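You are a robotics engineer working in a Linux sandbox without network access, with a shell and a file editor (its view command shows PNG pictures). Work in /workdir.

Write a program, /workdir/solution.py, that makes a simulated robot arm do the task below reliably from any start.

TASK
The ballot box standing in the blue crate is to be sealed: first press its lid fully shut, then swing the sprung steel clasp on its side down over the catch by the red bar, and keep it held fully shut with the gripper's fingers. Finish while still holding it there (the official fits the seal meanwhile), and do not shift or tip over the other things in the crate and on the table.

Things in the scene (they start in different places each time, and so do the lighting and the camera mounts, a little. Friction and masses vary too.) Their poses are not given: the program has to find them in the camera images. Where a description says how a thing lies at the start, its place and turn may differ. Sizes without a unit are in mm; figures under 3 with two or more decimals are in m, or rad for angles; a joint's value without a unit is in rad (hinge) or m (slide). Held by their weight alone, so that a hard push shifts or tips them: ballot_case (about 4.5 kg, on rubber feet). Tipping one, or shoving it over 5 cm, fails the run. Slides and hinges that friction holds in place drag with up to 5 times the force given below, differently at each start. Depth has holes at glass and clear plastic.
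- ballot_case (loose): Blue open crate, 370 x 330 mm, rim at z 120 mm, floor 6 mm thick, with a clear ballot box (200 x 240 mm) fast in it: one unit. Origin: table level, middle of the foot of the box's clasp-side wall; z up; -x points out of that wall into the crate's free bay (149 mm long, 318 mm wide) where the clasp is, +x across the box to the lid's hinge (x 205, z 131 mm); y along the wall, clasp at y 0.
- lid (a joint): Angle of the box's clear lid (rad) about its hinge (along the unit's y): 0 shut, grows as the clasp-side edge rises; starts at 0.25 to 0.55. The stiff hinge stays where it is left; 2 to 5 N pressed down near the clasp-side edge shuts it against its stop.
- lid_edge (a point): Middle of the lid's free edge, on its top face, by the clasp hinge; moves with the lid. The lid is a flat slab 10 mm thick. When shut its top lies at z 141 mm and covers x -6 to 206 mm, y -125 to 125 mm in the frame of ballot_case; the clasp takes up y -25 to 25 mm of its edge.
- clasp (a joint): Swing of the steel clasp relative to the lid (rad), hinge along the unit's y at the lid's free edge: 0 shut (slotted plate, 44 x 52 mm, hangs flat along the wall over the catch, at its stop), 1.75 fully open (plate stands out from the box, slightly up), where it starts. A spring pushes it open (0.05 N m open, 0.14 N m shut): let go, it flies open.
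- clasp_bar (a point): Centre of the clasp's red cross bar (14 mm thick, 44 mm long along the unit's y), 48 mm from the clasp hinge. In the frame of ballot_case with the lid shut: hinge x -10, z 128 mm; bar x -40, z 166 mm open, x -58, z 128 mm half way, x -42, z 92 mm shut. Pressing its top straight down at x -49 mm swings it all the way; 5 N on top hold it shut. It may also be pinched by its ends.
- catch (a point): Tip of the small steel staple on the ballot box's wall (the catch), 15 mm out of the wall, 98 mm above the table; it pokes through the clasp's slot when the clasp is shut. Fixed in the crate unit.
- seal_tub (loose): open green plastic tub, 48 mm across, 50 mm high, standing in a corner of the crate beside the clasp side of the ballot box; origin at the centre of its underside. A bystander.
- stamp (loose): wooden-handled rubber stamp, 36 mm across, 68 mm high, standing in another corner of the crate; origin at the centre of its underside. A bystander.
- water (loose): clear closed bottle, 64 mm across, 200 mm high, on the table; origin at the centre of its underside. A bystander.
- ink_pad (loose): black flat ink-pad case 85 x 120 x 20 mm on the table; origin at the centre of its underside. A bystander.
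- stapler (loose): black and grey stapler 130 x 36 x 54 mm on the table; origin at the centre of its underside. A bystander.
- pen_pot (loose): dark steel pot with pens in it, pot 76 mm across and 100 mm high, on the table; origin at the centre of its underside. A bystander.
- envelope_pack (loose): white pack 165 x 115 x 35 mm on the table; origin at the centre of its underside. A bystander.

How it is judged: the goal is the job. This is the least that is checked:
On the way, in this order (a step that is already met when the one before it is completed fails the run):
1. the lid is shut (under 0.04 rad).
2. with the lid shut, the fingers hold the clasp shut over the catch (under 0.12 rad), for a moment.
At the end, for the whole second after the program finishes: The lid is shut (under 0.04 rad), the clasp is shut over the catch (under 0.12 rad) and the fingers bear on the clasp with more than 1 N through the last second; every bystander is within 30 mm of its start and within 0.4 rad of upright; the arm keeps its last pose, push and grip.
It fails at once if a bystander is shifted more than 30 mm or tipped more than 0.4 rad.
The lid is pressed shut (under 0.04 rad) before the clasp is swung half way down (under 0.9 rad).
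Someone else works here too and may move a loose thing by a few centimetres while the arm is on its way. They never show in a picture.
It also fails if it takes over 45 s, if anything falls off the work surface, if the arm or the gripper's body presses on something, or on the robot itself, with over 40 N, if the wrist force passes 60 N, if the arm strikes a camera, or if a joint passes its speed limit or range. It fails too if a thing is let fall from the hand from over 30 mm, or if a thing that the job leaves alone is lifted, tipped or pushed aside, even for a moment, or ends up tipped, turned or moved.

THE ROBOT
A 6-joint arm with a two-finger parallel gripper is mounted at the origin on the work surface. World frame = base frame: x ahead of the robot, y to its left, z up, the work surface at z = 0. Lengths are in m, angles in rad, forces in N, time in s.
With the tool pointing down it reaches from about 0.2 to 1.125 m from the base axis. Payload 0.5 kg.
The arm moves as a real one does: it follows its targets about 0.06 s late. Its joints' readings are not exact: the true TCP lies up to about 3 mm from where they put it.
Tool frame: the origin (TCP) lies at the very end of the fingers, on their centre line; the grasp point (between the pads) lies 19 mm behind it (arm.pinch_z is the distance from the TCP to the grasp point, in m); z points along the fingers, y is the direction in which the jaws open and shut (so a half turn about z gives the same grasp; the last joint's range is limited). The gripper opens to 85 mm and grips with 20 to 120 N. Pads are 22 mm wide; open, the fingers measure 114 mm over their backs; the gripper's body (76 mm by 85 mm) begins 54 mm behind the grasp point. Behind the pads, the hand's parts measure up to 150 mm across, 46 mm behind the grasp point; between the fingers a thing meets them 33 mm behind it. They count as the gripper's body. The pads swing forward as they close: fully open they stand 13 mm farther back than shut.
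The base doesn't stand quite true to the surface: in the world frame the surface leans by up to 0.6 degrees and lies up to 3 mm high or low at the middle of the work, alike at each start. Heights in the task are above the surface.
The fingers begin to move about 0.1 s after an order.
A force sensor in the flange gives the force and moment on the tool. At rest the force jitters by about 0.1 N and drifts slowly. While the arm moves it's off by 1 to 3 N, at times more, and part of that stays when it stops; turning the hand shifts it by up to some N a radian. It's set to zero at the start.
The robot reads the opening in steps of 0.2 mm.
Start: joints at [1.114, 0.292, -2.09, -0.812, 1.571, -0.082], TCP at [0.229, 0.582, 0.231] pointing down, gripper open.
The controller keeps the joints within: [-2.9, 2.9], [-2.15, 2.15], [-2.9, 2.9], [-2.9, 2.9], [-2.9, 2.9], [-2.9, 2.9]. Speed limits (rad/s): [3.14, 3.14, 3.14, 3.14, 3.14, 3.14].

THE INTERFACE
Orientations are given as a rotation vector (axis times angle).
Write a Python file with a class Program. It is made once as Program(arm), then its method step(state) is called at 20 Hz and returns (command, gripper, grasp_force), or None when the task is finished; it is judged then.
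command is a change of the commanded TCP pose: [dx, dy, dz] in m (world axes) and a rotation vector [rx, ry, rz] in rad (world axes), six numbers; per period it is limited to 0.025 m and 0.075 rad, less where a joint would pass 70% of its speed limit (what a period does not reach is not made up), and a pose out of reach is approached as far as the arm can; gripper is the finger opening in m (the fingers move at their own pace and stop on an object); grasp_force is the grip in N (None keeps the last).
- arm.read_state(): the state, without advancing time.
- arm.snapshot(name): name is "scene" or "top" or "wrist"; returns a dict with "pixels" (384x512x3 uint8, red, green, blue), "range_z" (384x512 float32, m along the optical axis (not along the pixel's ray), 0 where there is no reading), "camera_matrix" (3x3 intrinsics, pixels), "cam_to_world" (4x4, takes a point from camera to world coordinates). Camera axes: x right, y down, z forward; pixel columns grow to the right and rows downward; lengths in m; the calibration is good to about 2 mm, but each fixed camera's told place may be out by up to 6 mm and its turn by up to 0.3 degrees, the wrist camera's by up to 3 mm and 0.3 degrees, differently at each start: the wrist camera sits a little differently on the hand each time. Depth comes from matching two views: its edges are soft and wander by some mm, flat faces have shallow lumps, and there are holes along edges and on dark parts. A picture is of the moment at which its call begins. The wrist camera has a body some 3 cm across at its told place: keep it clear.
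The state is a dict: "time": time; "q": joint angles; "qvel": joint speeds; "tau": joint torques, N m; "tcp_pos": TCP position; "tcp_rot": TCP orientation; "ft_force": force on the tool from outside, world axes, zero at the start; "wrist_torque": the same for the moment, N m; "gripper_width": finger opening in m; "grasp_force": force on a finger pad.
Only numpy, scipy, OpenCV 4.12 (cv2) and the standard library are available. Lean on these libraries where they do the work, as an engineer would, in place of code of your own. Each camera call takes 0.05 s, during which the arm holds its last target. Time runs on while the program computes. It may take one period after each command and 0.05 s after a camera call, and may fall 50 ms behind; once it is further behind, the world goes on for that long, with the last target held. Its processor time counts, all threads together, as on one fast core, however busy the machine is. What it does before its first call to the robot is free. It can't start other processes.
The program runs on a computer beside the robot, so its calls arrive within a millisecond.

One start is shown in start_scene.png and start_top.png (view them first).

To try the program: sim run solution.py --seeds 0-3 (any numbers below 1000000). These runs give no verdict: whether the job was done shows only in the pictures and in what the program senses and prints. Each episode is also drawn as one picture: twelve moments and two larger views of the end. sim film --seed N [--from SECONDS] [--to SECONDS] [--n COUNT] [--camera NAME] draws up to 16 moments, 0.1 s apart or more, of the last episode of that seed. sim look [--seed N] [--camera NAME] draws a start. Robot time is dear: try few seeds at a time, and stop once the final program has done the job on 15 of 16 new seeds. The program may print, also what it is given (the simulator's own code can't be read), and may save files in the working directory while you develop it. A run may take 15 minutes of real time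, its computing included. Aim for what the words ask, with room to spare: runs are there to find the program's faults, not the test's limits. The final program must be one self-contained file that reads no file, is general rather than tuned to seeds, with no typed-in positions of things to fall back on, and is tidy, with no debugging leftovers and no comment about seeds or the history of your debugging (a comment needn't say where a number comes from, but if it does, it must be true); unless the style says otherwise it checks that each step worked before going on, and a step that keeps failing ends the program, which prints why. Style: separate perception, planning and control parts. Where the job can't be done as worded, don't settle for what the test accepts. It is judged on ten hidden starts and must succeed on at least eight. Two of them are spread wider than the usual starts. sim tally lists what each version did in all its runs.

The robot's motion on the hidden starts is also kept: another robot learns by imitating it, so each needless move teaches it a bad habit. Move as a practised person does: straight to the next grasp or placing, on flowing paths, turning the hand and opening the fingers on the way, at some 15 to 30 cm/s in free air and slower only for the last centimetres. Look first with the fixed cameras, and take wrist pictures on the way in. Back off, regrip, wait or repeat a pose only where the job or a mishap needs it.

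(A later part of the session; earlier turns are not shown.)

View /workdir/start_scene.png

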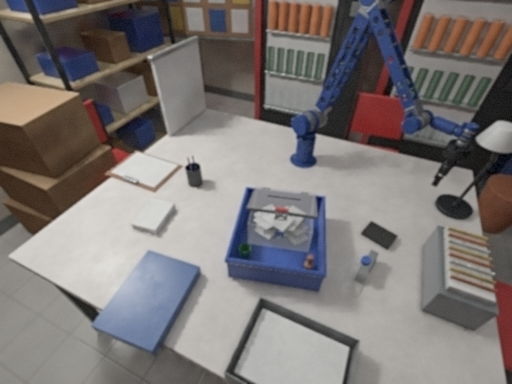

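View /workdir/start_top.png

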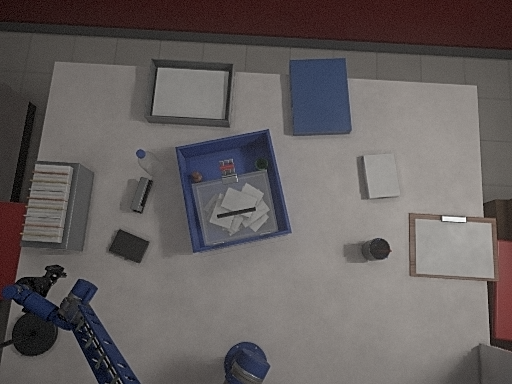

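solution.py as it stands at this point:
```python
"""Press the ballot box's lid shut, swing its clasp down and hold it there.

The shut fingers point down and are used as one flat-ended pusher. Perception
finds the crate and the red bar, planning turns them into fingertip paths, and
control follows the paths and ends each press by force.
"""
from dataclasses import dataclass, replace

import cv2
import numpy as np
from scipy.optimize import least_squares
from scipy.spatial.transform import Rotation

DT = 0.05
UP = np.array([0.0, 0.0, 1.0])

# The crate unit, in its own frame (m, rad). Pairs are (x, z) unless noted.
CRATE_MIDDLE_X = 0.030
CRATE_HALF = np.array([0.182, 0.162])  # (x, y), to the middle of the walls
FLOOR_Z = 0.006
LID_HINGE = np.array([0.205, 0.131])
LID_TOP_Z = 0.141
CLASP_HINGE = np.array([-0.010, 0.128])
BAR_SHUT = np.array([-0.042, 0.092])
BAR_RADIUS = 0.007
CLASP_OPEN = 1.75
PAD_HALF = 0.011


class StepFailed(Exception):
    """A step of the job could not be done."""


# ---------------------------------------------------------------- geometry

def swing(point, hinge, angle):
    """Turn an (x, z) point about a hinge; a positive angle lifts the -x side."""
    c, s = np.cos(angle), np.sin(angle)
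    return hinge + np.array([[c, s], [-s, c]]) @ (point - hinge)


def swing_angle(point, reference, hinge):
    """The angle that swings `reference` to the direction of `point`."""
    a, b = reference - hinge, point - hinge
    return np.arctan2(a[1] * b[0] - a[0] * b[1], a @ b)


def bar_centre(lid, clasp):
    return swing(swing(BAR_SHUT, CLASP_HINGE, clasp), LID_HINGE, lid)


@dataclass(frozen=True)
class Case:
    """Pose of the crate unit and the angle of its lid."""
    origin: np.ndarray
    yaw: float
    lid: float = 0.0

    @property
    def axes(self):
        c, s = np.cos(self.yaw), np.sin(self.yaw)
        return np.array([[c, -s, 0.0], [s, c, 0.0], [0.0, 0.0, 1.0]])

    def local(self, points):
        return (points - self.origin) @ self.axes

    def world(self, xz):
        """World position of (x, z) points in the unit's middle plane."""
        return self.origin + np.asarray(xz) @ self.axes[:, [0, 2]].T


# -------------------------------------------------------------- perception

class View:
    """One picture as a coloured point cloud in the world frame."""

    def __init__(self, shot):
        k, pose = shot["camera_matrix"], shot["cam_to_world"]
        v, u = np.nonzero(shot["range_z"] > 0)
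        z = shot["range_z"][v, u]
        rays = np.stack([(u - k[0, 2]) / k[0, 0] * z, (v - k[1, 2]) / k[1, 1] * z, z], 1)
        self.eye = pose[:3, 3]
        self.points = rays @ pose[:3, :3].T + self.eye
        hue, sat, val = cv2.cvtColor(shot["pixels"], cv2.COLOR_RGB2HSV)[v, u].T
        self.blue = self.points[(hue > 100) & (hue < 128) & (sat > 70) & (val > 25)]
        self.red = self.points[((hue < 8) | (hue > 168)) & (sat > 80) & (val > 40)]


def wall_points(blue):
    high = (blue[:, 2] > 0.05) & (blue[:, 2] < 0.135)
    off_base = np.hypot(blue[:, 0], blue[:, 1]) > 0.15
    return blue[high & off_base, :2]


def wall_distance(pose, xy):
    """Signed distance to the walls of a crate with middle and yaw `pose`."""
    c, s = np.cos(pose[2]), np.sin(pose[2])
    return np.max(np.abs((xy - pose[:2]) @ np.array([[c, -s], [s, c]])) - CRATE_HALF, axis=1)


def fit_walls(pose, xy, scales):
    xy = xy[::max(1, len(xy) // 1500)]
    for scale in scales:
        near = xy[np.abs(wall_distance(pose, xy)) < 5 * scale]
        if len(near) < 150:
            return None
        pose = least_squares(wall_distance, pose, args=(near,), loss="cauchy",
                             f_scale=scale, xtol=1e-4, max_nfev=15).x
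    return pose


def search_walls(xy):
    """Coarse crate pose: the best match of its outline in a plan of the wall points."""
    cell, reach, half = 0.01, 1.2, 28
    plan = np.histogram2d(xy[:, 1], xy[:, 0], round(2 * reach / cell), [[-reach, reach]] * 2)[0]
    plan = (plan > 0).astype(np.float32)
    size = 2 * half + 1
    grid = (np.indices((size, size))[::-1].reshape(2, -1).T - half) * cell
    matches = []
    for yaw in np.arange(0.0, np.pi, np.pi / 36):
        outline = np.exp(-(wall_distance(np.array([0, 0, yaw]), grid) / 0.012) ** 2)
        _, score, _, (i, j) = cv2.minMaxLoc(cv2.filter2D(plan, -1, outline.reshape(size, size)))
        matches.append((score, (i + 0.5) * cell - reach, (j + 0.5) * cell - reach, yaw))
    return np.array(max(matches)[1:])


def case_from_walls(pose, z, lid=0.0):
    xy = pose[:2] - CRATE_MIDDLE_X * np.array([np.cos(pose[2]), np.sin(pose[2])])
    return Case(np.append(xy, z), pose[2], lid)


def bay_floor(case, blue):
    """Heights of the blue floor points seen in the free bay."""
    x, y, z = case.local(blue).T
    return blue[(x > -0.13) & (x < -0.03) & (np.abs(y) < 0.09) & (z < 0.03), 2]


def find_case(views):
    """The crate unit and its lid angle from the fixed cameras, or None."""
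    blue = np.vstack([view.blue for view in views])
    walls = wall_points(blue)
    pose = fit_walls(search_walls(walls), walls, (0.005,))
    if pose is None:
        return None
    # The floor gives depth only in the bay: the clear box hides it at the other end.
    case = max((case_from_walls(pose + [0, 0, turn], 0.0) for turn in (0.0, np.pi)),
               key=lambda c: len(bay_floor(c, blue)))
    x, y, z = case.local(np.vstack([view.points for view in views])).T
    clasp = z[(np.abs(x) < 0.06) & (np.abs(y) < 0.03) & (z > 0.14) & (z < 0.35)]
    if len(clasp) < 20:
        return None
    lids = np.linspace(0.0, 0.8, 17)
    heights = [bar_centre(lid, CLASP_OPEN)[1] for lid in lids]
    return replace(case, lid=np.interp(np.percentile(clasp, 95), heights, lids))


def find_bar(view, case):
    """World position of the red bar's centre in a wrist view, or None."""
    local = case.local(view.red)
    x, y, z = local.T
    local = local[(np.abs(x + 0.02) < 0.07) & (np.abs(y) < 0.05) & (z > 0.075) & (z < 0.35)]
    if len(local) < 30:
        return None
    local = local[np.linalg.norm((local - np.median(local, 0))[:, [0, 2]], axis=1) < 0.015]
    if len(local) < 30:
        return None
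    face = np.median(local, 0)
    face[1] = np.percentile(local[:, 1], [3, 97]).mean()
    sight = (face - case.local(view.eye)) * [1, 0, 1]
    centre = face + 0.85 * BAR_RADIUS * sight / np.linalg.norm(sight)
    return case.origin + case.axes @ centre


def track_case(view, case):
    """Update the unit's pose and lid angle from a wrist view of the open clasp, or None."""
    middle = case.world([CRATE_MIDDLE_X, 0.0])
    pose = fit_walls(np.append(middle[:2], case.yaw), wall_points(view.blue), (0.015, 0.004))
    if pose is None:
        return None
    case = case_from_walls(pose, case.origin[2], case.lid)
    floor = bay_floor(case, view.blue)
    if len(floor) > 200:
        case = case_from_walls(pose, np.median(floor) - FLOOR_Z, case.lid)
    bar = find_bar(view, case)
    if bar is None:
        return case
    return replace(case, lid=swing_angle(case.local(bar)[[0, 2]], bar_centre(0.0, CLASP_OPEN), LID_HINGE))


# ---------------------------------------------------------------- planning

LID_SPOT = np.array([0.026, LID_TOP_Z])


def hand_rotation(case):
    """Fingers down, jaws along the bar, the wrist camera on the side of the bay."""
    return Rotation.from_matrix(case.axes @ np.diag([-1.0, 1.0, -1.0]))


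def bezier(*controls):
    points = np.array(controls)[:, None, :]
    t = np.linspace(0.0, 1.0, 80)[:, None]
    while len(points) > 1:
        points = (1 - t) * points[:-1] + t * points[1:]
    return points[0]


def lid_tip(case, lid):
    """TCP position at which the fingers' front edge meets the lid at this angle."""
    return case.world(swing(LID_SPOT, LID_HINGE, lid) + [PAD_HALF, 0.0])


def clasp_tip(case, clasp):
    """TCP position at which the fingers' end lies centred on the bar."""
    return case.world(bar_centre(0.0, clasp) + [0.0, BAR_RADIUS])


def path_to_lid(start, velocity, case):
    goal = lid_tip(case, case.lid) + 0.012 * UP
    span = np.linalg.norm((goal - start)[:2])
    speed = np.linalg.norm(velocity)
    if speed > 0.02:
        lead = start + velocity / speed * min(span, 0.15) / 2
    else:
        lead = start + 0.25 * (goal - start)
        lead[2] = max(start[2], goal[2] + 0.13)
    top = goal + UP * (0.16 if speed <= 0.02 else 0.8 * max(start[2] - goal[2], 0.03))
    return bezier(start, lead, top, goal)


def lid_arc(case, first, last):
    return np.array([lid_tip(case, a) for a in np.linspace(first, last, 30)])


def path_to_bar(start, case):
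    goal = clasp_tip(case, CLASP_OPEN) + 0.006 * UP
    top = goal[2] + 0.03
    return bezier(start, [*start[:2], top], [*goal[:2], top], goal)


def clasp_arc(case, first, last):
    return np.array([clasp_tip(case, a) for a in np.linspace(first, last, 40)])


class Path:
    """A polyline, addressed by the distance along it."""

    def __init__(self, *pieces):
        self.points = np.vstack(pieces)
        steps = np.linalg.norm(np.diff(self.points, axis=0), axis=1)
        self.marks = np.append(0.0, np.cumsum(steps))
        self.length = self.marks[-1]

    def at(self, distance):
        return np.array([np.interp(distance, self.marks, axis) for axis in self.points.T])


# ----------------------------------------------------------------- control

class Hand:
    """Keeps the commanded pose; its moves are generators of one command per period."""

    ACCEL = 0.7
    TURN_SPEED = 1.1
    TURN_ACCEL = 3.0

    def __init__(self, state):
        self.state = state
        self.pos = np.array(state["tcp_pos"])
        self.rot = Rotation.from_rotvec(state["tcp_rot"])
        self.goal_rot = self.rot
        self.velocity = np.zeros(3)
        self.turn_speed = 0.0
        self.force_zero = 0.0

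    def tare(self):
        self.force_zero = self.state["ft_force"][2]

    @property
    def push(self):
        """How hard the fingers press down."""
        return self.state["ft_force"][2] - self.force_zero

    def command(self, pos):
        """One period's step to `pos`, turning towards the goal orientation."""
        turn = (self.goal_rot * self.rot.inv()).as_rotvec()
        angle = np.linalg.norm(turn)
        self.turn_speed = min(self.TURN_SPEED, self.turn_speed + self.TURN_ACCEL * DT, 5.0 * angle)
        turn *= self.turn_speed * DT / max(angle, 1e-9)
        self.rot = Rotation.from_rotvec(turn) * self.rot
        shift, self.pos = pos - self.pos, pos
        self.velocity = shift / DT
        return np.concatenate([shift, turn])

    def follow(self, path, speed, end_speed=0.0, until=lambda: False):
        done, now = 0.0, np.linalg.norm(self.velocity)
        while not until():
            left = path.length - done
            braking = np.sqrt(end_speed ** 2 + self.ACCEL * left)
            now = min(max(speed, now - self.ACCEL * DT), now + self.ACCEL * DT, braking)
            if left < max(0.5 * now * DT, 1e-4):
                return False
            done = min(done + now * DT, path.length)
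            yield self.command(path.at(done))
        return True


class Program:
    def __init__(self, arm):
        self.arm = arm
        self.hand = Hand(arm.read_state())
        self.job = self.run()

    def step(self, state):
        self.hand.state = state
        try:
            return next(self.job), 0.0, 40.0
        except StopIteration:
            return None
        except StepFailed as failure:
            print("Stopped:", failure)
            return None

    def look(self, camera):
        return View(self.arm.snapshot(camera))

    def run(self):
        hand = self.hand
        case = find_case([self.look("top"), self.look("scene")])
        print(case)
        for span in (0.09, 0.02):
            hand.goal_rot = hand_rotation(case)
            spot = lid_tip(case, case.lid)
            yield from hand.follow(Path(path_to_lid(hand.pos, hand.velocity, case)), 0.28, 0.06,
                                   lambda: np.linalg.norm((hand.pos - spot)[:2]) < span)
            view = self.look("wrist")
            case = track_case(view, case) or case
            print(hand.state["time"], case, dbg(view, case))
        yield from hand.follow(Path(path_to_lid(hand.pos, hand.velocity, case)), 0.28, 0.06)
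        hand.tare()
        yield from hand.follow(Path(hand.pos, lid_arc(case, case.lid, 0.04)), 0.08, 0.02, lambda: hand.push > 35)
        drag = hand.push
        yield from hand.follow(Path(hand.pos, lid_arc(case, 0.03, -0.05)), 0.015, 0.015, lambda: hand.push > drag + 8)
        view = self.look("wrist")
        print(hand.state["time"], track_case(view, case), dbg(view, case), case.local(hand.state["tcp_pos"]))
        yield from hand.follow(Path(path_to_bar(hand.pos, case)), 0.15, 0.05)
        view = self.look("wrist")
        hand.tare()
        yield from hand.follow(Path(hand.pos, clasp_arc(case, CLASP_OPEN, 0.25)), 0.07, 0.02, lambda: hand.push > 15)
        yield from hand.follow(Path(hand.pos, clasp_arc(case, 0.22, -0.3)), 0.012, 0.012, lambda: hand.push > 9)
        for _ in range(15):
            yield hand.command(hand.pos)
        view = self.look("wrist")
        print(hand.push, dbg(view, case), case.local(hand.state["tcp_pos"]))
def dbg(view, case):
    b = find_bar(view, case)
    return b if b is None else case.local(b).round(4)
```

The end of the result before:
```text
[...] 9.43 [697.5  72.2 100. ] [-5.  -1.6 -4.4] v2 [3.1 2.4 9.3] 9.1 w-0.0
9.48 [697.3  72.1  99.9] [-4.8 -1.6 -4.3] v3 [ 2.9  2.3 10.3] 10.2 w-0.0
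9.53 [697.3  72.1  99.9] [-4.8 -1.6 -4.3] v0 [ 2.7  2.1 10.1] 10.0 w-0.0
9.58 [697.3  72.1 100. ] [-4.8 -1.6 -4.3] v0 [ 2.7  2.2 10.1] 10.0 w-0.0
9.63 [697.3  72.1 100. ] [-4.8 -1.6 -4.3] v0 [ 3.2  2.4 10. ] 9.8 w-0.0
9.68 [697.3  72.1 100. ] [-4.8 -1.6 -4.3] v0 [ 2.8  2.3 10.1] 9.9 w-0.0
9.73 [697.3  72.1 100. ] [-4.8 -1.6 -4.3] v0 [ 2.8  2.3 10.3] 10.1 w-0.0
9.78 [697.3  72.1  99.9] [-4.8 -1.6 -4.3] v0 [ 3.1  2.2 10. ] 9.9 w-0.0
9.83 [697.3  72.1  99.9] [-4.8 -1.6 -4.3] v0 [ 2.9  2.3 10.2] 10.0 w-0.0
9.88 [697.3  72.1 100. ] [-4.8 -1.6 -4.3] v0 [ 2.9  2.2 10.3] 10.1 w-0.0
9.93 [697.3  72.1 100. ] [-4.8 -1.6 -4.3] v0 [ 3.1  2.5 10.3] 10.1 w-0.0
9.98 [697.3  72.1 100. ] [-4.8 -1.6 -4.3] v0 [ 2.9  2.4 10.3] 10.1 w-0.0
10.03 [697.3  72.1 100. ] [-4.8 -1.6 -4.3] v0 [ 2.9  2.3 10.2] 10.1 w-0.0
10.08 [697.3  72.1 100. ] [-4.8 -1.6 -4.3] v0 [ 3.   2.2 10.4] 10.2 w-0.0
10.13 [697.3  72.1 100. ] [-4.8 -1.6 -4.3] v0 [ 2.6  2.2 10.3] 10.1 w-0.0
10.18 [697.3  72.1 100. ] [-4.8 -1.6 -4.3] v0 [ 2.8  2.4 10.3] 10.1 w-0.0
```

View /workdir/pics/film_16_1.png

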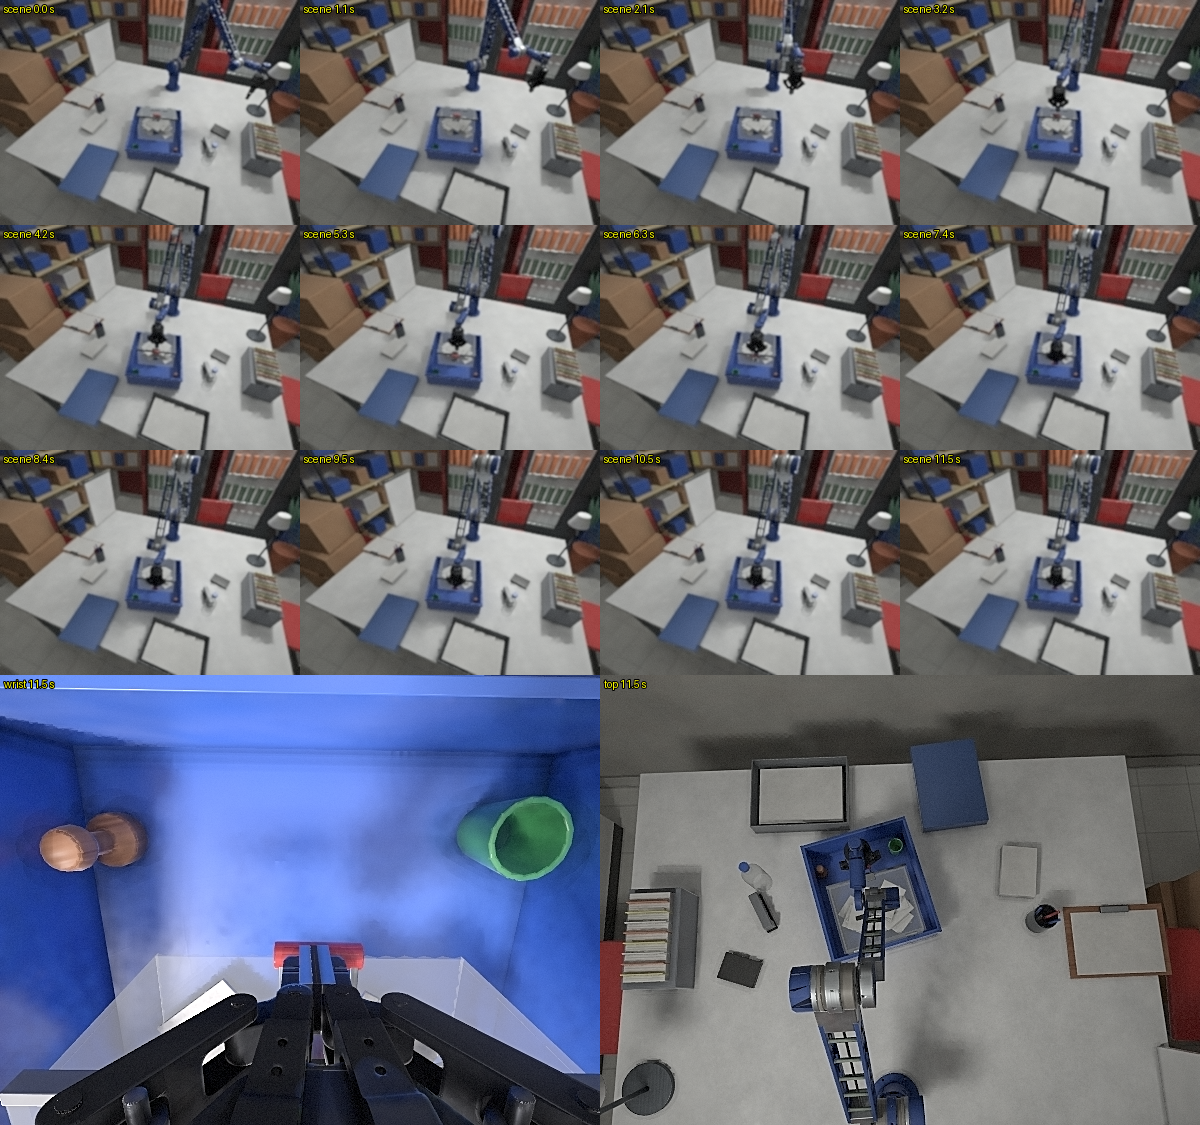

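```bash
cd /workdir; cat > solution.py <<'E'
"""Press the ballot box's lid shut, swing its clasp down and hold it there.

The shut fingers point down and serve as one flat-ended pusher. Perception finds
the crate and the red bar, planning turns them into fingertip paths about the two
hinges, and control follows the paths and ends each press by force.
Units are m, rad, N and s.
"""
from collections import deque
from dataclasses import dataclass, replace

import cv2
import numpy as np
from scipy.optimize import least_squares
from scipy.spatial.transform import Rotation

DT = 0.05
UP = np.array([0.0, 0.0, 1.0])


class StepFailed(Exception):
    """A step of the job did not work; the message says why."""


# ------------------------------------------------- model of the crate unit
# In the unit's own frame; pairs are (x, z) with the lid shut unless noted.

CRATE_MIDDLE = np.array([0.030, 0.0])
CRATE_HALF = np.array([0.182, 0.162])  # (x, y), to the middle of the walls
FLOOR_Z = 0.006
LID_HINGE = np.array([0.205, 0.131])
LID_TOP_Z = 0.141
CLASP_HINGE = np.array([-0.010, 0.128])
CLASP_OPEN = 1.75
BAR_SHUT = np.array([-0.042, 0.092])
BAR_RADIUS = 0.007
BAR_LENGTH = 0.044


def swing(point, hinge, angle):
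    """Turn an (x, z) point about a hinge; a positive angle lifts the -x side."""
    c, s = np.cos(angle), np.sin(angle)
    return hinge + np.array([[c, s], [-s, c]]) @ (point - hinge)


def bar_centre(lid, clasp=CLASP_OPEN):
    return swing(swing(BAR_SHUT, CLASP_HINGE, clasp), LID_HINGE, lid)


def lid_angle(bar_height):
    """The lid angle that puts the open clasp's bar at this height."""
    lids = np.linspace(-0.2, 0.9, 23)
    return float(np.interp(bar_height, [bar_centre(lid)[1] for lid in lids], lids))


def clasp_angle(bar):
    """The clasp angle that puts the bar at this (x, z), the lid being shut."""
    a, b = BAR_SHUT - CLASP_HINGE, bar - CLASP_HINGE
    return float(np.arctan2(a[1] * b[0] - a[0] * b[1], a @ b))


@dataclass(frozen=True)
class Case:
    """Pose of the crate unit in the world, and the angle of its lid."""
    origin: np.ndarray
    yaw: float
    lid: float = 0.0

    @property
    def axes(self):
        c, s = np.cos(self.yaw), np.sin(self.yaw)
        return np.array([[c, -s, 0.0], [s, c, 0.0], [0.0, 0.0, 1.0]])

    def local(self, points):
        return (points - self.origin) @ self.axes

    def world(self, xz):
        """World position of an (x, z) point in the unit's middle plane."""
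        return self.origin + self.axes[:, [0, 2]] @ xz

    def placed(self, xz, position):
        """The unit slid over the table so that its point `xz` lies at `position`."""
        return replace(self, origin=self.origin + (position - self.world(xz)) * [1, 1, 0])


# -------------------------------------------------------------- perception

class View:
    """One picture as world points, with the blue and the red ones picked out."""

    def __init__(self, shot):
        k, pose = shot["camera_matrix"], shot["cam_to_world"]
        v, u = np.nonzero(shot["range_z"] > 0)
        z = shot["range_z"][v, u]
        seen = np.stack([(u - k[0, 2]) / k[0, 0] * z, (v - k[1, 2]) / k[1, 1] * z, z], axis=1)
        hue, sat, val = cv2.cvtColor(shot["pixels"], cv2.COLOR_RGB2HSV)[v, u].T
        self.eye = pose[:3, 3]
        self.points = seen @ pose[:3, :3].T + self.eye
        self.blue = self.points[(hue > 100) & (hue < 128) & (sat > 70) & (val > 25)]
        self.red = self.points[((hue < 8) | (hue > 168)) & (sat > 80) & (val > 40)]


def wall_points(blue):
    """Plan positions of blue points at the height of the crate's walls, less the arm's base."""
    high = (blue[:, 2] > 0.05) & (blue[:, 2] < 0.135)
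    return blue[high & (np.hypot(blue[:, 0], blue[:, 1]) > 0.15), :2]


def floor_heights(case, blue):
    """World heights of the blue floor points seen in the free bay."""
    x, y, z = case.local(blue).T
    return blue[(x > -0.13) & (x < -0.02) & (np.abs(y) < 0.09) & (z < 0.03), 2]


def wall_distance(outline, xy):
    """Signed distance to the crate's walls; `outline` is their middle (x, y) and yaw."""
    c, s = np.cos(outline[2]), np.sin(outline[2])
    return np.max(np.abs((xy - outline[:2]) @ np.array([[c, -s], [s, c]])) - CRATE_HALF, axis=1)


def search_outline(xy):
    """Coarse outline: the best match of the crate's rectangle in a plan of the wall points."""
    cell, reach, size = 0.01, 1.2, 57
    plan = np.histogram2d(xy[:, 1], xy[:, 0], round(2 * reach / cell), [[-reach, reach]] * 2)[0]
    plan = (plan > 0).astype(np.float32)
    grid = (np.indices((size, size))[::-1].reshape(2, -1).T - size // 2) * cell
    matches = []
    for yaw in np.arange(0.0, np.pi, np.pi / 36):
        template = np.exp(-(wall_distance(np.array([0, 0, yaw]), grid) / 0.012) ** 2)
        _, score, _, (i, j) = cv2.minMaxLoc(cv2.filter2D(plan, -1, template.reshape(size, size)))
        matches.append((score, (i + 0.5) * cell - reach, (j + 0.5) * cell - reach, yaw))
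    return np.array(max(matches)[1:])


def fit_outline(guess, xy, scales):
    """Refine an outline, or None. What the walls in view leave free stays near the guess."""
    def misfit(outline, near):
        return np.append(wall_distance(outline, near), 0.3 * (outline - guess)[:2])

    outline, xy = guess, xy[::max(1, len(xy) // 1000)]
    for scale in scales:
        near = xy[np.abs(wall_distance(outline, xy)) < 5 * scale]
        if len(near) < 150:
            return None
        outline = least_squares(misfit, outline, args=(near,), loss="cauchy",
                                f_scale=scale, xtol=1e-4, max_nfev=15).x
    return outline


def find_case(views):
    """The crate unit and its lid angle from the fixed cameras, or None."""
    blue = np.vstack([view.blue for view in views])
    walls = wall_points(blue)
    outline = fit_outline(search_outline(walls), walls, (0.005,))
    if outline is None:
        return None
    middle = np.append(outline[:2], 0.0)
    both_ways = [Case(middle, outline[2] + turn).placed(CRATE_MIDDLE, middle) for turn in (0, np.pi)]
    # The floor gives depth only in the bay: the clear box covers the other end.
    case = max(both_ways, key=lambda way: len(floor_heights(way, blue)))
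    x, y, z = case.local(np.vstack([view.points for view in views])).T
    clasp = z[(np.abs(x) < 0.06) & (np.abs(y) < 0.03) & (z > 0.14) & (z < 0.34)]
    if len(clasp) < 20:
        return None
    return replace(case, lid=lid_angle(np.percentile(clasp, 95)))


def find_bar(view, case):
    """World position of the red bar's centre in a wrist view, or None unless both ends show."""
    red = case.local(view.red)
    x, y, z = red.T
    red = red[(np.abs(x + 0.02) < 0.11) & (np.abs(y) < 0.10) & (z > 0.08) & (z < 0.36)]
    if len(red) < 40:
        return None
    red = red[np.linalg.norm((red - np.median(red, axis=0))[:, [0, 2]], axis=1) < 0.015]
    if len(red) < 40:
        return None
    ends = np.percentile(red[:, 1], [2, 98])
    if abs(ends[1] - ends[0] - BAR_LENGTH) > 0.010:
        return None
    face = np.median(red, axis=0)
    face[1] = ends.mean()
    # The points lie on the near side of the round bar.
    sight = (face - case.local(view.eye)) * [1, 0, 1]
    return case.origin + case.axes @ (face + 0.85 * BAR_RADIUS * sight / np.linalg.norm(sight))


def track_case(view, case):
    """The unit anew from a wrist view of the open clasp, or None if the bar is not seen.

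    The walls give the yaw, the floor the height, and the bar the place and the lid angle.
    """
    bar = find_bar(view, case)
    if bar is None:
        return None

    def hung_on_bar(unit):
        lid = lid_angle(bar[2] - unit.origin[2])
        return replace(unit, lid=lid).placed(bar_centre(lid), bar)

    case = hung_on_bar(case)
    guess = np.append(case.world(CRATE_MIDDLE)[:2], case.yaw)
    outline = fit_outline(guess, wall_points(view.blue), (0.012, 0.004))
    if outline is not None:
        case = replace(case, yaw=outline[2])
    floor = floor_heights(case, view.blue)
    if len(floor) > 200:
        case = replace(case, origin=np.append(case.origin[:2], np.median(floor) - FLOOR_Z))
    return hung_on_bar(case)


# ---------------------------------------------------------------- planning

PAD_HALF = 0.011
LID_SPOT = np.array([0.026, LID_TOP_Z])  # just behind the clasp's steel leaf
LID_LEAD = 0.06  # the lid stroke starts this angle before contact
LID_CREEP = 0.025  # angles at which the strokes slow down to feel for their stops
CLASP_CREEP = 0.08
OVERTRAVEL = 0.020


class Path:
    """A polyline, addressed by the distance along it."""

    def __init__(self, *pieces):
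        self.points = np.vstack(pieces)
        steps = np.linalg.norm(np.diff(self.points, axis=0), axis=1)
        self.marks = np.append(0.0, np.cumsum(steps))
        self.length = self.marks[-1]

    def at(self, distance):
        return np.array([np.interp(distance, self.marks, axis) for axis in self.points.T])

    def rest(self, distance):
        return Path(self.at(distance), self.points[self.marks > distance])

    def bent_to(self, goal):
        """The same path, eased over so that it ends at `goal`."""
        t = (self.marks / max(self.length, 1e-6))[:, None]
        return Path(self.points + t * t * (3 - 2 * t) * (goal - self.points[-1]))


def bezier(*controls):
    points = np.array(controls)[:, None, :]
    t = np.linspace(0.0, 1.0, 120)[:, None]
    while len(points) > 1:
        points = (1 - t) * points[:-1] + t * points[1:]
    return points[0]


def hand_rotation(case):
    """Fingers down, jaws along the bar, the wrist camera on the side of the bay."""
    return Rotation.from_matrix(case.axes @ np.diag([-1.0, 1.0, -1.0]))


def lid_tip(case, lid):
    """TCP position at which the fingers' front edge meets the lid at this angle."""
    return case.world(swing(LID_SPOT, LID_HINGE, lid) + [PAD_HALF, 0.0])


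def lid_entry(case):
    return lid_tip(case, case.lid + LID_LEAD)


def clasp_tip(case, clasp):
    """TCP position at which the fingers' end lies centred on top of the bar."""
    return case.world(bar_centre(0.0, clasp) + [0.0, BAR_RADIUS])


def bar_top(case):
    """World height of the open clasp, the highest part of the unit."""
    return case.world(bar_centre(case.lid))[2] + BAR_RADIUS


def lid_approach(start, case):
    """One arch that stays above the clasp and comes down behind it onto the lid."""
    goal = lid_entry(case)
    span = np.linalg.norm((goal - start)[:2])
    height = bar_top(case) + min(0.03 + 0.2 * span, 0.11)
    lift = start + 0.25 * (goal - start)
    lift[2] = max(start[2], height - 0.02)
    drop = goal + 0.015 * case.axes[:, 0]
    drop[2] = height
    return Path(bezier(start, lift, drop, goal))


def lid_stroke(start, case):
    angles = np.linspace(case.lid + LID_LEAD, LID_CREEP, 30)[1:]
    return Path(start, [lid_tip(case, angle) for angle in angles])


def lid_creep(start):
    return Path(start, start - OVERTRAVEL * UP)


def bar_approach(start, case):
    """A low hop over the bar that ends just above it, heading along its swing."""
    goal = clasp_tip(case, CLASP_OPEN) + case.axes @ [0.003, 0.0, 0.007]
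    lift = np.append(start[:2], max(start[2], goal[2] + 0.012))
    return Path(bezier(start, lift, goal + case.axes @ [0.018, 0.0, 0.025], goal))


def clasp_stroke(start, case):
    """The bar's own arc, so that the fingers neither slide off it nor jam it by friction."""
    angles = np.linspace(CLASP_OPEN - 0.1, CLASP_CREEP, 40)
    return Path(start, [clasp_tip(case, angle) for angle in angles])


def clasp_creep(start, case):
    """Down and a little towards the wall."""
    return Path(start, start + OVERTRAVEL * case.axes @ [0.5, 0.0, -0.87])


def way_back(trail, case):
    """Out along the way the fingers came, then up to where the camera sees the bar."""
    lookout = np.append(lid_entry(case)[:2], bar_top(case) + 0.04)
    turn = np.append(trail[0][:2], lookout[2])
    return Path(trail[:0:-1], bezier(trail[0], turn, lookout))


# ----------------------------------------------------------------- control

TRAVEL_SPEED = 0.28
HOP_SPEED = 0.17
STROKE_SPEED = 0.09
CREEP_SPEED = 0.02
ACCEL = 0.7
BRAKE = 0.4
TURN_SPEED = 1.1
TURN_ACCEL = 3.0
TURN_GAIN = 5.0

GRIP_FORCE = 40.0
LID_FORCE_LIMIT = 35.0
LID_SEAT_FORCE = 6.0  # on top of the hinge's drag
CLASP_FORCE_LIMIT = 15.0
HOLD_FORCE = 10.0
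HOLD_FORCE_LEAST = 6.5
HOLD_PERIODS = 8

LID_SHUT = 0.025
CLASP_SHUT = 0.12
FIRST_LOOK_SPAN = 0.07
REPLAN_SHIFT = 0.02
TRIES = 3


class Hand:
    """Keeps the commanded pose. Its moves are generators of one command per period."""

    def __init__(self, state):
        self.pos = np.array(state["tcp_pos"])
        self.rot = self.goal_rot = Rotation.from_rotvec(state["tcp_rot"])
        self.speed = self.turn_speed = 0.0
        self.trail = [self.pos]
        self.forces = deque([0.0], maxlen=5)
        self.force_zero = 0.0

    def sense(self, state):
        self.forces.append(state["ft_force"][2])

    def begin_press(self):
        """Zero the force and start a new trail, while still in free air."""
        self.force_zero = np.median(self.forces)
        self.trail = [self.pos]

    @property
    def push(self):
        """How hard the fingers press down."""
        return self.forces[-1] - self.force_zero

    @property
    def steady_push(self):
        return np.median(self.forces) - self.force_zero

    def command(self, pos):
        """One period's step to `pos`, turning towards the goal orientation."""
        turn = (self.goal_rot * self.rot.inv()).as_rotvec()
        angle = np.linalg.norm(turn)
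        self.turn_speed = min(TURN_SPEED, self.turn_speed + TURN_ACCEL * DT, TURN_GAIN * angle)
        turn *= self.turn_speed * DT / max(angle, 1e-9)
        self.rot = Rotation.from_rotvec(turn) * self.rot
        shift, self.pos = pos - self.pos, pos
        self.speed = np.linalg.norm(shift) / DT
        self.trail.append(pos)
        return np.concatenate([shift, turn])

    def follow(self, path, speed, end_speed=0.0, until=lambda: False):
        """Run along a path. Returns what is left of it if `until` stopped the move, else None."""
        done, now = 0.0, self.speed
        while not until():
            left = path.length - done
            if left < max(0.5 * end_speed * DT, 1e-4):
                return None
            now = min(speed, now + ACCEL * DT, np.sqrt(end_speed ** 2 + 2 * BRAKE * left))
            done = min(done + now * DT, path.length)
            yield self.command(path.at(done))
        return path.rest(done)

    def hold(self, periods):
        for _ in range(periods):
            yield self.command(self.pos)


class Program:
    """The job, step by step, with a check after each."""

    def __init__(self, arm):
        self.arm = arm
        self.hand = Hand(arm.read_state())
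        self.case = None
        self.job = self.run()

    def step(self, state):
        self.hand.sense(state)
        try:
            return next(self.job), 0.0, GRIP_FORCE
        except StopIteration:
            print("Done: the lid is shut and the clasp is held shut.")
        except StepFailed as failure:
            print(f"Stopped: {failure}.")
        return None

    def run(self):
        self.survey()
        yield from self.attempt(self.shut_lid)
        yield from self.attempt(self.shut_clasp)

    def attempt(self, action):
        """Do an action; after a failure back off, look again and repeat it."""
        for tries_left in reversed(range(TRIES)):
            try:
                yield from action()
                return
            except StepFailed as failure:
                print(f"Backing off: {failure}.")
                yield from self.hand.follow(way_back(self.hand.trail, self.case), STROKE_SPEED)
                if not tries_left:
                    raise
            if not self.glance():
                self.survey()

    def adopt(self, case):
        self.case = case
        self.hand.goal_rot = hand_rotation(case)

    def survey(self):
        """Find the unit with the fixed cameras."""
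        for _ in range(TRIES):
            case = find_case([View(self.arm.snapshot(name)) for name in ("top", "scene")])
            if case is not None:
                self.adopt(case)
                return
        raise StepFailed("the fixed cameras do not show the crate with its clasp")

    def glance(self):
        """Update the unit from a wrist picture; says whether the bar was seen."""
        case = track_case(View(self.arm.snapshot("wrist")), self.case)
        if case is not None:
            self.adopt(case)
        return case is not None

    def reach_lid(self):
        """Travel to the lid, with a wrist picture on nearing it and one before dipping below the bar."""
        hand = self.hand

        def near():
            return np.linalg.norm((hand.pos - lid_entry(self.case))[:2]) < FIRST_LOOK_SPAN

        def low():
            return hand.pos[2] < bar_top(self.case)

        path = lid_approach(hand.pos, self.case)
        for moment in (near, low):
            path = yield from hand.follow(path, TRAVEL_SPEED, STROKE_SPEED, moment)
            seen = self.glance()
            goal = lid_entry(self.case)
            moved = path is None or np.linalg.norm((goal - path.points[-1])[:2]) > REPLAN_SHIFT
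            path = lid_approach(hand.pos, self.case) if moved and moment is low else path.bent_to(goal)
        if not seen:
            hand.begin_press()
            raise StepFailed("the wrist camera does not show the red bar")
        yield from hand.follow(path, TRAVEL_SPEED, STROKE_SPEED)

    def shut_lid(self):
        hand = self.hand
        yield from self.reach_lid()
        hand.begin_press()
        blocked = yield from hand.follow(lid_stroke(hand.pos, self.case), STROKE_SPEED, CREEP_SPEED,
                                         lambda: hand.push > LID_FORCE_LIMIT)
        if blocked:
            raise StepFailed("the lid is blocked")
        seated = min(max(hand.steady_push, 0.0) + LID_SEAT_FORCE, LID_FORCE_LIMIT)
        stopped = yield from hand.follow(lid_creep(hand.pos), CREEP_SPEED, CREEP_SPEED,
                                         lambda: hand.push > seated)
        if not stopped:
            raise StepFailed("the fingers did not feel the lid's stop")
        if not self.glance():
            raise StepFailed("the wrist camera does not show the red bar")
        if self.case.lid > LID_SHUT:
            raise StepFailed(f"the lid is still {self.case.lid:.2f} rad open")
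        hand.speed = 0.0

    def shut_clasp(self):
        hand = self.hand
        if self.case.lid > LID_SHUT:
            yield from self.shut_lid()
        # With the lid shut, the bar's measured height is the best reference for the swing.
        bar = self.case.world(bar_centre(self.case.lid))
        case = Case(self.case.origin + bar - self.case.world(bar_centre(0.0)), self.case.yaw)
        yield from hand.follow(bar_approach(hand.pos, case), HOP_SPEED, STROKE_SPEED)
        hand.begin_press()
        blocked = yield from hand.follow(clasp_stroke(hand.pos, case), STROKE_SPEED, CREEP_SPEED,
                                         lambda: hand.push > CLASP_FORCE_LIMIT)
        if blocked:
            raise StepFailed("the clasp is blocked")
        yield from hand.follow(clasp_creep(hand.pos, case), CREEP_SPEED, CREEP_SPEED,
                               lambda: hand.push > HOLD_FORCE)
        yield from hand.hold(HOLD_PERIODS)
        if hand.steady_push < HOLD_FORCE_LEAST:
            raise StepFailed("the fingers do not bear on the clasp")
        bar = find_bar(View(self.arm.snapshot("wrist")), case)
        if bar is None:
            raise StepFailed("the red bar is not under the fingers")
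        angle = clasp_angle(case.local(bar)[[0, 2]])
        if angle > CLASP_SHUT:
            raise StepFailed(f"the clasp is still {angle:.2f} rad open")
E
cat > wrap.txt <<'E'

import pickle as _pk, os as _os
_P=Program
_ca=clasp_angle
def clasp_angle(b):
    a=_ca(b);print('clasp',round(a,3),(b*1000).round(1));return a
class _Arm:
    def __init__(s,a,log): s.a=a;s.log=log;s.pinch_z=a.pinch_z
    def read_state(s): return s.a.read_state()
    def snapshot(s,n):
        st=s.a.read_state();r=s.a.snapshot(n);s.log['shots'].append((n,st,r));return r
class Program(_P):
    def __init__(s,arm):
        s.log={'shots':[],'steps':[]}
        super().__init__(_Arm(arm,s.log))
    def adopt(s,c):
        print('t%.2f'%s.st['time'],(c.origin*1000).round(1),'yaw %.3f lid %.3f'%(c.yaw,c.lid),'tip',(c.local(s.st['tcp_pos'])*1000).round(1),'push %.1f'%s.hand.push);super().adopt(c)
    def glance(s):
        r=super().glance()
        if not r: print('t%.2f no bar'%s.st['time'])
        return r
    def step(s,st):
        s.st=st
        try: r=super().step(st)
        except Exception as e:
            import traceback;traceback.print_exc();print(repr(e));r=None
        s.log['steps'].append((st,s.hand.pos.copy(),s.hand.push))
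        if r is None:
            import time
            print('end tip',(s.case.local(st['tcp_pos'])*1000).round(1),'push %.1f'%s.hand.push)
            f='/workdir/logs/%d_%d.pkl'%(time.time(),_os.getpid());s.log['case']=(s.case.origin,s.case.yaw)
            _pk.dump(s.log,open(f,'wb'));print(f)
        return r
E
rm logs/*; cat solution.py wrap.txt > dev.py; sim run dev.py --seeds 2-7
```

```text
seed 2: ran (8.89 s, 0.09 s of it while the program computed)
  peaks (forces smoothed over 0.04 s; joint_speed as a share of its limit): {'wrist_N': 19.41, 'joint_speed': 0.23}
  printed:
    t0.00 [642.9 -29.7   0. ] yaw 3.253 lid 0.452 tip [ 344.2 -652.8  230.1] push 0.0
    t2.74 [638.7 -33.7   2.5] yaw 3.259 lid 0.447 tip [101.2 -81.  313.4] push -1.2
    t3.04 [638.4 -34.6   2.4] yaw 3.253 lid 0.446 tip [ 76.7 -26.3 280.8] push 0.7
    t4.89 [640.3 -34.3   1.9] yaw 3.245 lid -0.004 tip [ 38.3  -0.5 139.1] push 17.9
    clasp 0.034 [-44.2  92.1]
    Done: the lid is shut and the clasp is held shut.
    end tip [-43.1  -3.1  97.5] push 11.6
    /workdir/logs/1799221942_5755.pkl
seed 3: ran (8.94 s, 0.09 s of it while the program computed)
  peaks (forces smoothed over 0.04 s; joint_speed as a share of its limit): {'wrist_N': 20.5, 'joint_speed': 0.23}
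  printed:
    t0.00 [606.7 -37.1   0. ] yaw 3.524 lid 0.449 tip [ 119.9 -714.6  230.1] push 0.0
    t2.79 [606.3 -35.6   2.3] yaw 3.533 lid 0.444 tip [ 78.7 -77.8 310.5] push 0.0
    t3.04 [606.3 -36.1   2.4] yaw 3.528 lid 0.445 tip [ 71.9 -30.1 284.3] push -0.1
    t4.89 [608.2 -36.2   2.4] yaw 3.522 lid -0.001 tip [ 38.   -1.5 138.3] push 18.0
    clasp 0.039 [-44.7  91.9]
    Done: the lid is shut and the clasp is held shut.
    end tip [-42.2  -1.4  96.7] push 11.7
    /workdir/logs/1799221942_5758.pkl
seed 4: ran (8.88 s, 0.08 s of it while the program computed)
  peaks (forces smoothed over 0.04 s; joint_speed as a share of its limit): {'wrist_N': 21.94, 'joint_speed': 0.24}
  printed:
    t0.00 [597.7 -70.8   0. ] yaw 2.598 lid 0.578 tip [ 653.1 -366.7  230.1] push 0.0
    t2.68 no bar
    t2.93 [600.5 -76.1   0.7] yaw 2.603 lid 0.522 tip [112.3 -19.9 308.4] push 0.9
    t4.93 [ 6.024e+02 -7.750e+01 -5.000e-01] yaw 2.596 lid -0.004 tip [ 39.6  -0.6 141.1] push 19.8
    clasp 0.023 [-42.7  92.8]
    Done: the lid is shut and the clasp is held shut.
    end tip [-44.3   1.   99.1] push 12.7
    /workdir/logs/1799221942_5757.pkl
seed 5: ran (8.24 s, 0.09 s of it while the program computed)
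  peaks (forces smoothed over 0.04 s; joint_speed as a share of its limit): {'wrist_N': 20.97, 'joint_speed': 0.23}
  printed:
    t0.00 [589.8  85.    0. ] yaw 2.982 lid 0.428 tip [ 435.6 -432.2  230.2] push 0.0
    t2.29 [589.   84.9   2.7] yaw 2.997 lid 0.392 tip [112.5 -56.3 315. ] push 1.7
    t2.59 [589.2  84.3   2.6] yaw 2.990 lid 0.391 tip [ 75.3 -15.7 275.3] push 1.8
    t4.29 [591.1  84.    1.6] yaw 2.982 lid -0.005 tip [ 38.7  -0.3 139.5] push 17.5
    clasp 0.031 [-43.3  92.8]
    Done: the lid is shut and the clasp is held shut.
    end tip [-43.5   1.2  97.8] push 11.8
    /workdir/logs/1799221941_5760.pkl
seed 6: ran (8.77 s, 0.07 s of it while the program computed)
  peaks (forces smoothed over 0.04 s; joint_speed as a share of its limit): {'wrist_N': 19.81, 'joint_speed': 0.22}
  printed:
    t0.00 [611.4 -49.9   0. ] yaw 3.074 lid 0.344 tip [ 424.7 -603.5  230.2] push 0.0
    t2.72 [610.3 -51.1   3.4] yaw 3.090 lid 0.332 tip [100.8 -66.4 289.3] push -0.9
    t2.97 [610.1 -51.2   3.6] yaw 3.082 lid 0.332 tip [ 74.2 -25.7 263.4] push -0.7
    t4.67 [611.2 -51.6   3.4] yaw 3.075 lid -0.003 tip [ 38.   -0.2 137.3] push 15.5
    clasp 0.031 [-43.9  92.1]
    Done: the lid is shut and the clasp is held shut.
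    end tip [-41.   -2.3  95.7] push 12.5
    /workdir/logs/1799221950_6946.pkl
seed 7: ran (8.21 s, 0.06 s of it while the program computed)
  peaks (forces smoothed over 0.04 s; joint_speed as a share of its limit): {'wrist_N': 18.62, 'joint_speed': 0.22}
  printed:
    t0.00 [613.2  30.9   0. ] yaw 2.799 lid 0.320 tip [ 547.2 -388.7  230.1] push 0.0
    t2.41 no bar
    t2.71 [616.4  29.4   2. ] yaw 2.798 lid 0.313 tip [ 78.3 -13.6 256.7] push 0.7
    t4.21 [617.3  29.3   1.8] yaw 2.792 lid -0.001 tip [ 37.7  -0.4 139.4] push 13.3
    clasp 0.039 [-44.6  92. ]
    Done: the lid is shut and the clasp is held shut.
    end tip [-42.3   0.6  97.6] push 11.9
    /workdir/logs/1799221950_6992.pkl
seed 2 drawn, picture: /workdir/pics/film_22_2.png
seed 3 drawn, picture: /workdir/pics/film_22_3.png
seed 4 drawn, picture: /workdir/pics/film_22_4.png
seed 5 drawn, picture: /workdir/pics/film_22_5.png
seed 6 drawn, picture: /workdir/pics/film_22_6.png
seed 7 drawn, picture: /workdir/pics/film_22_7.png
6 run
```

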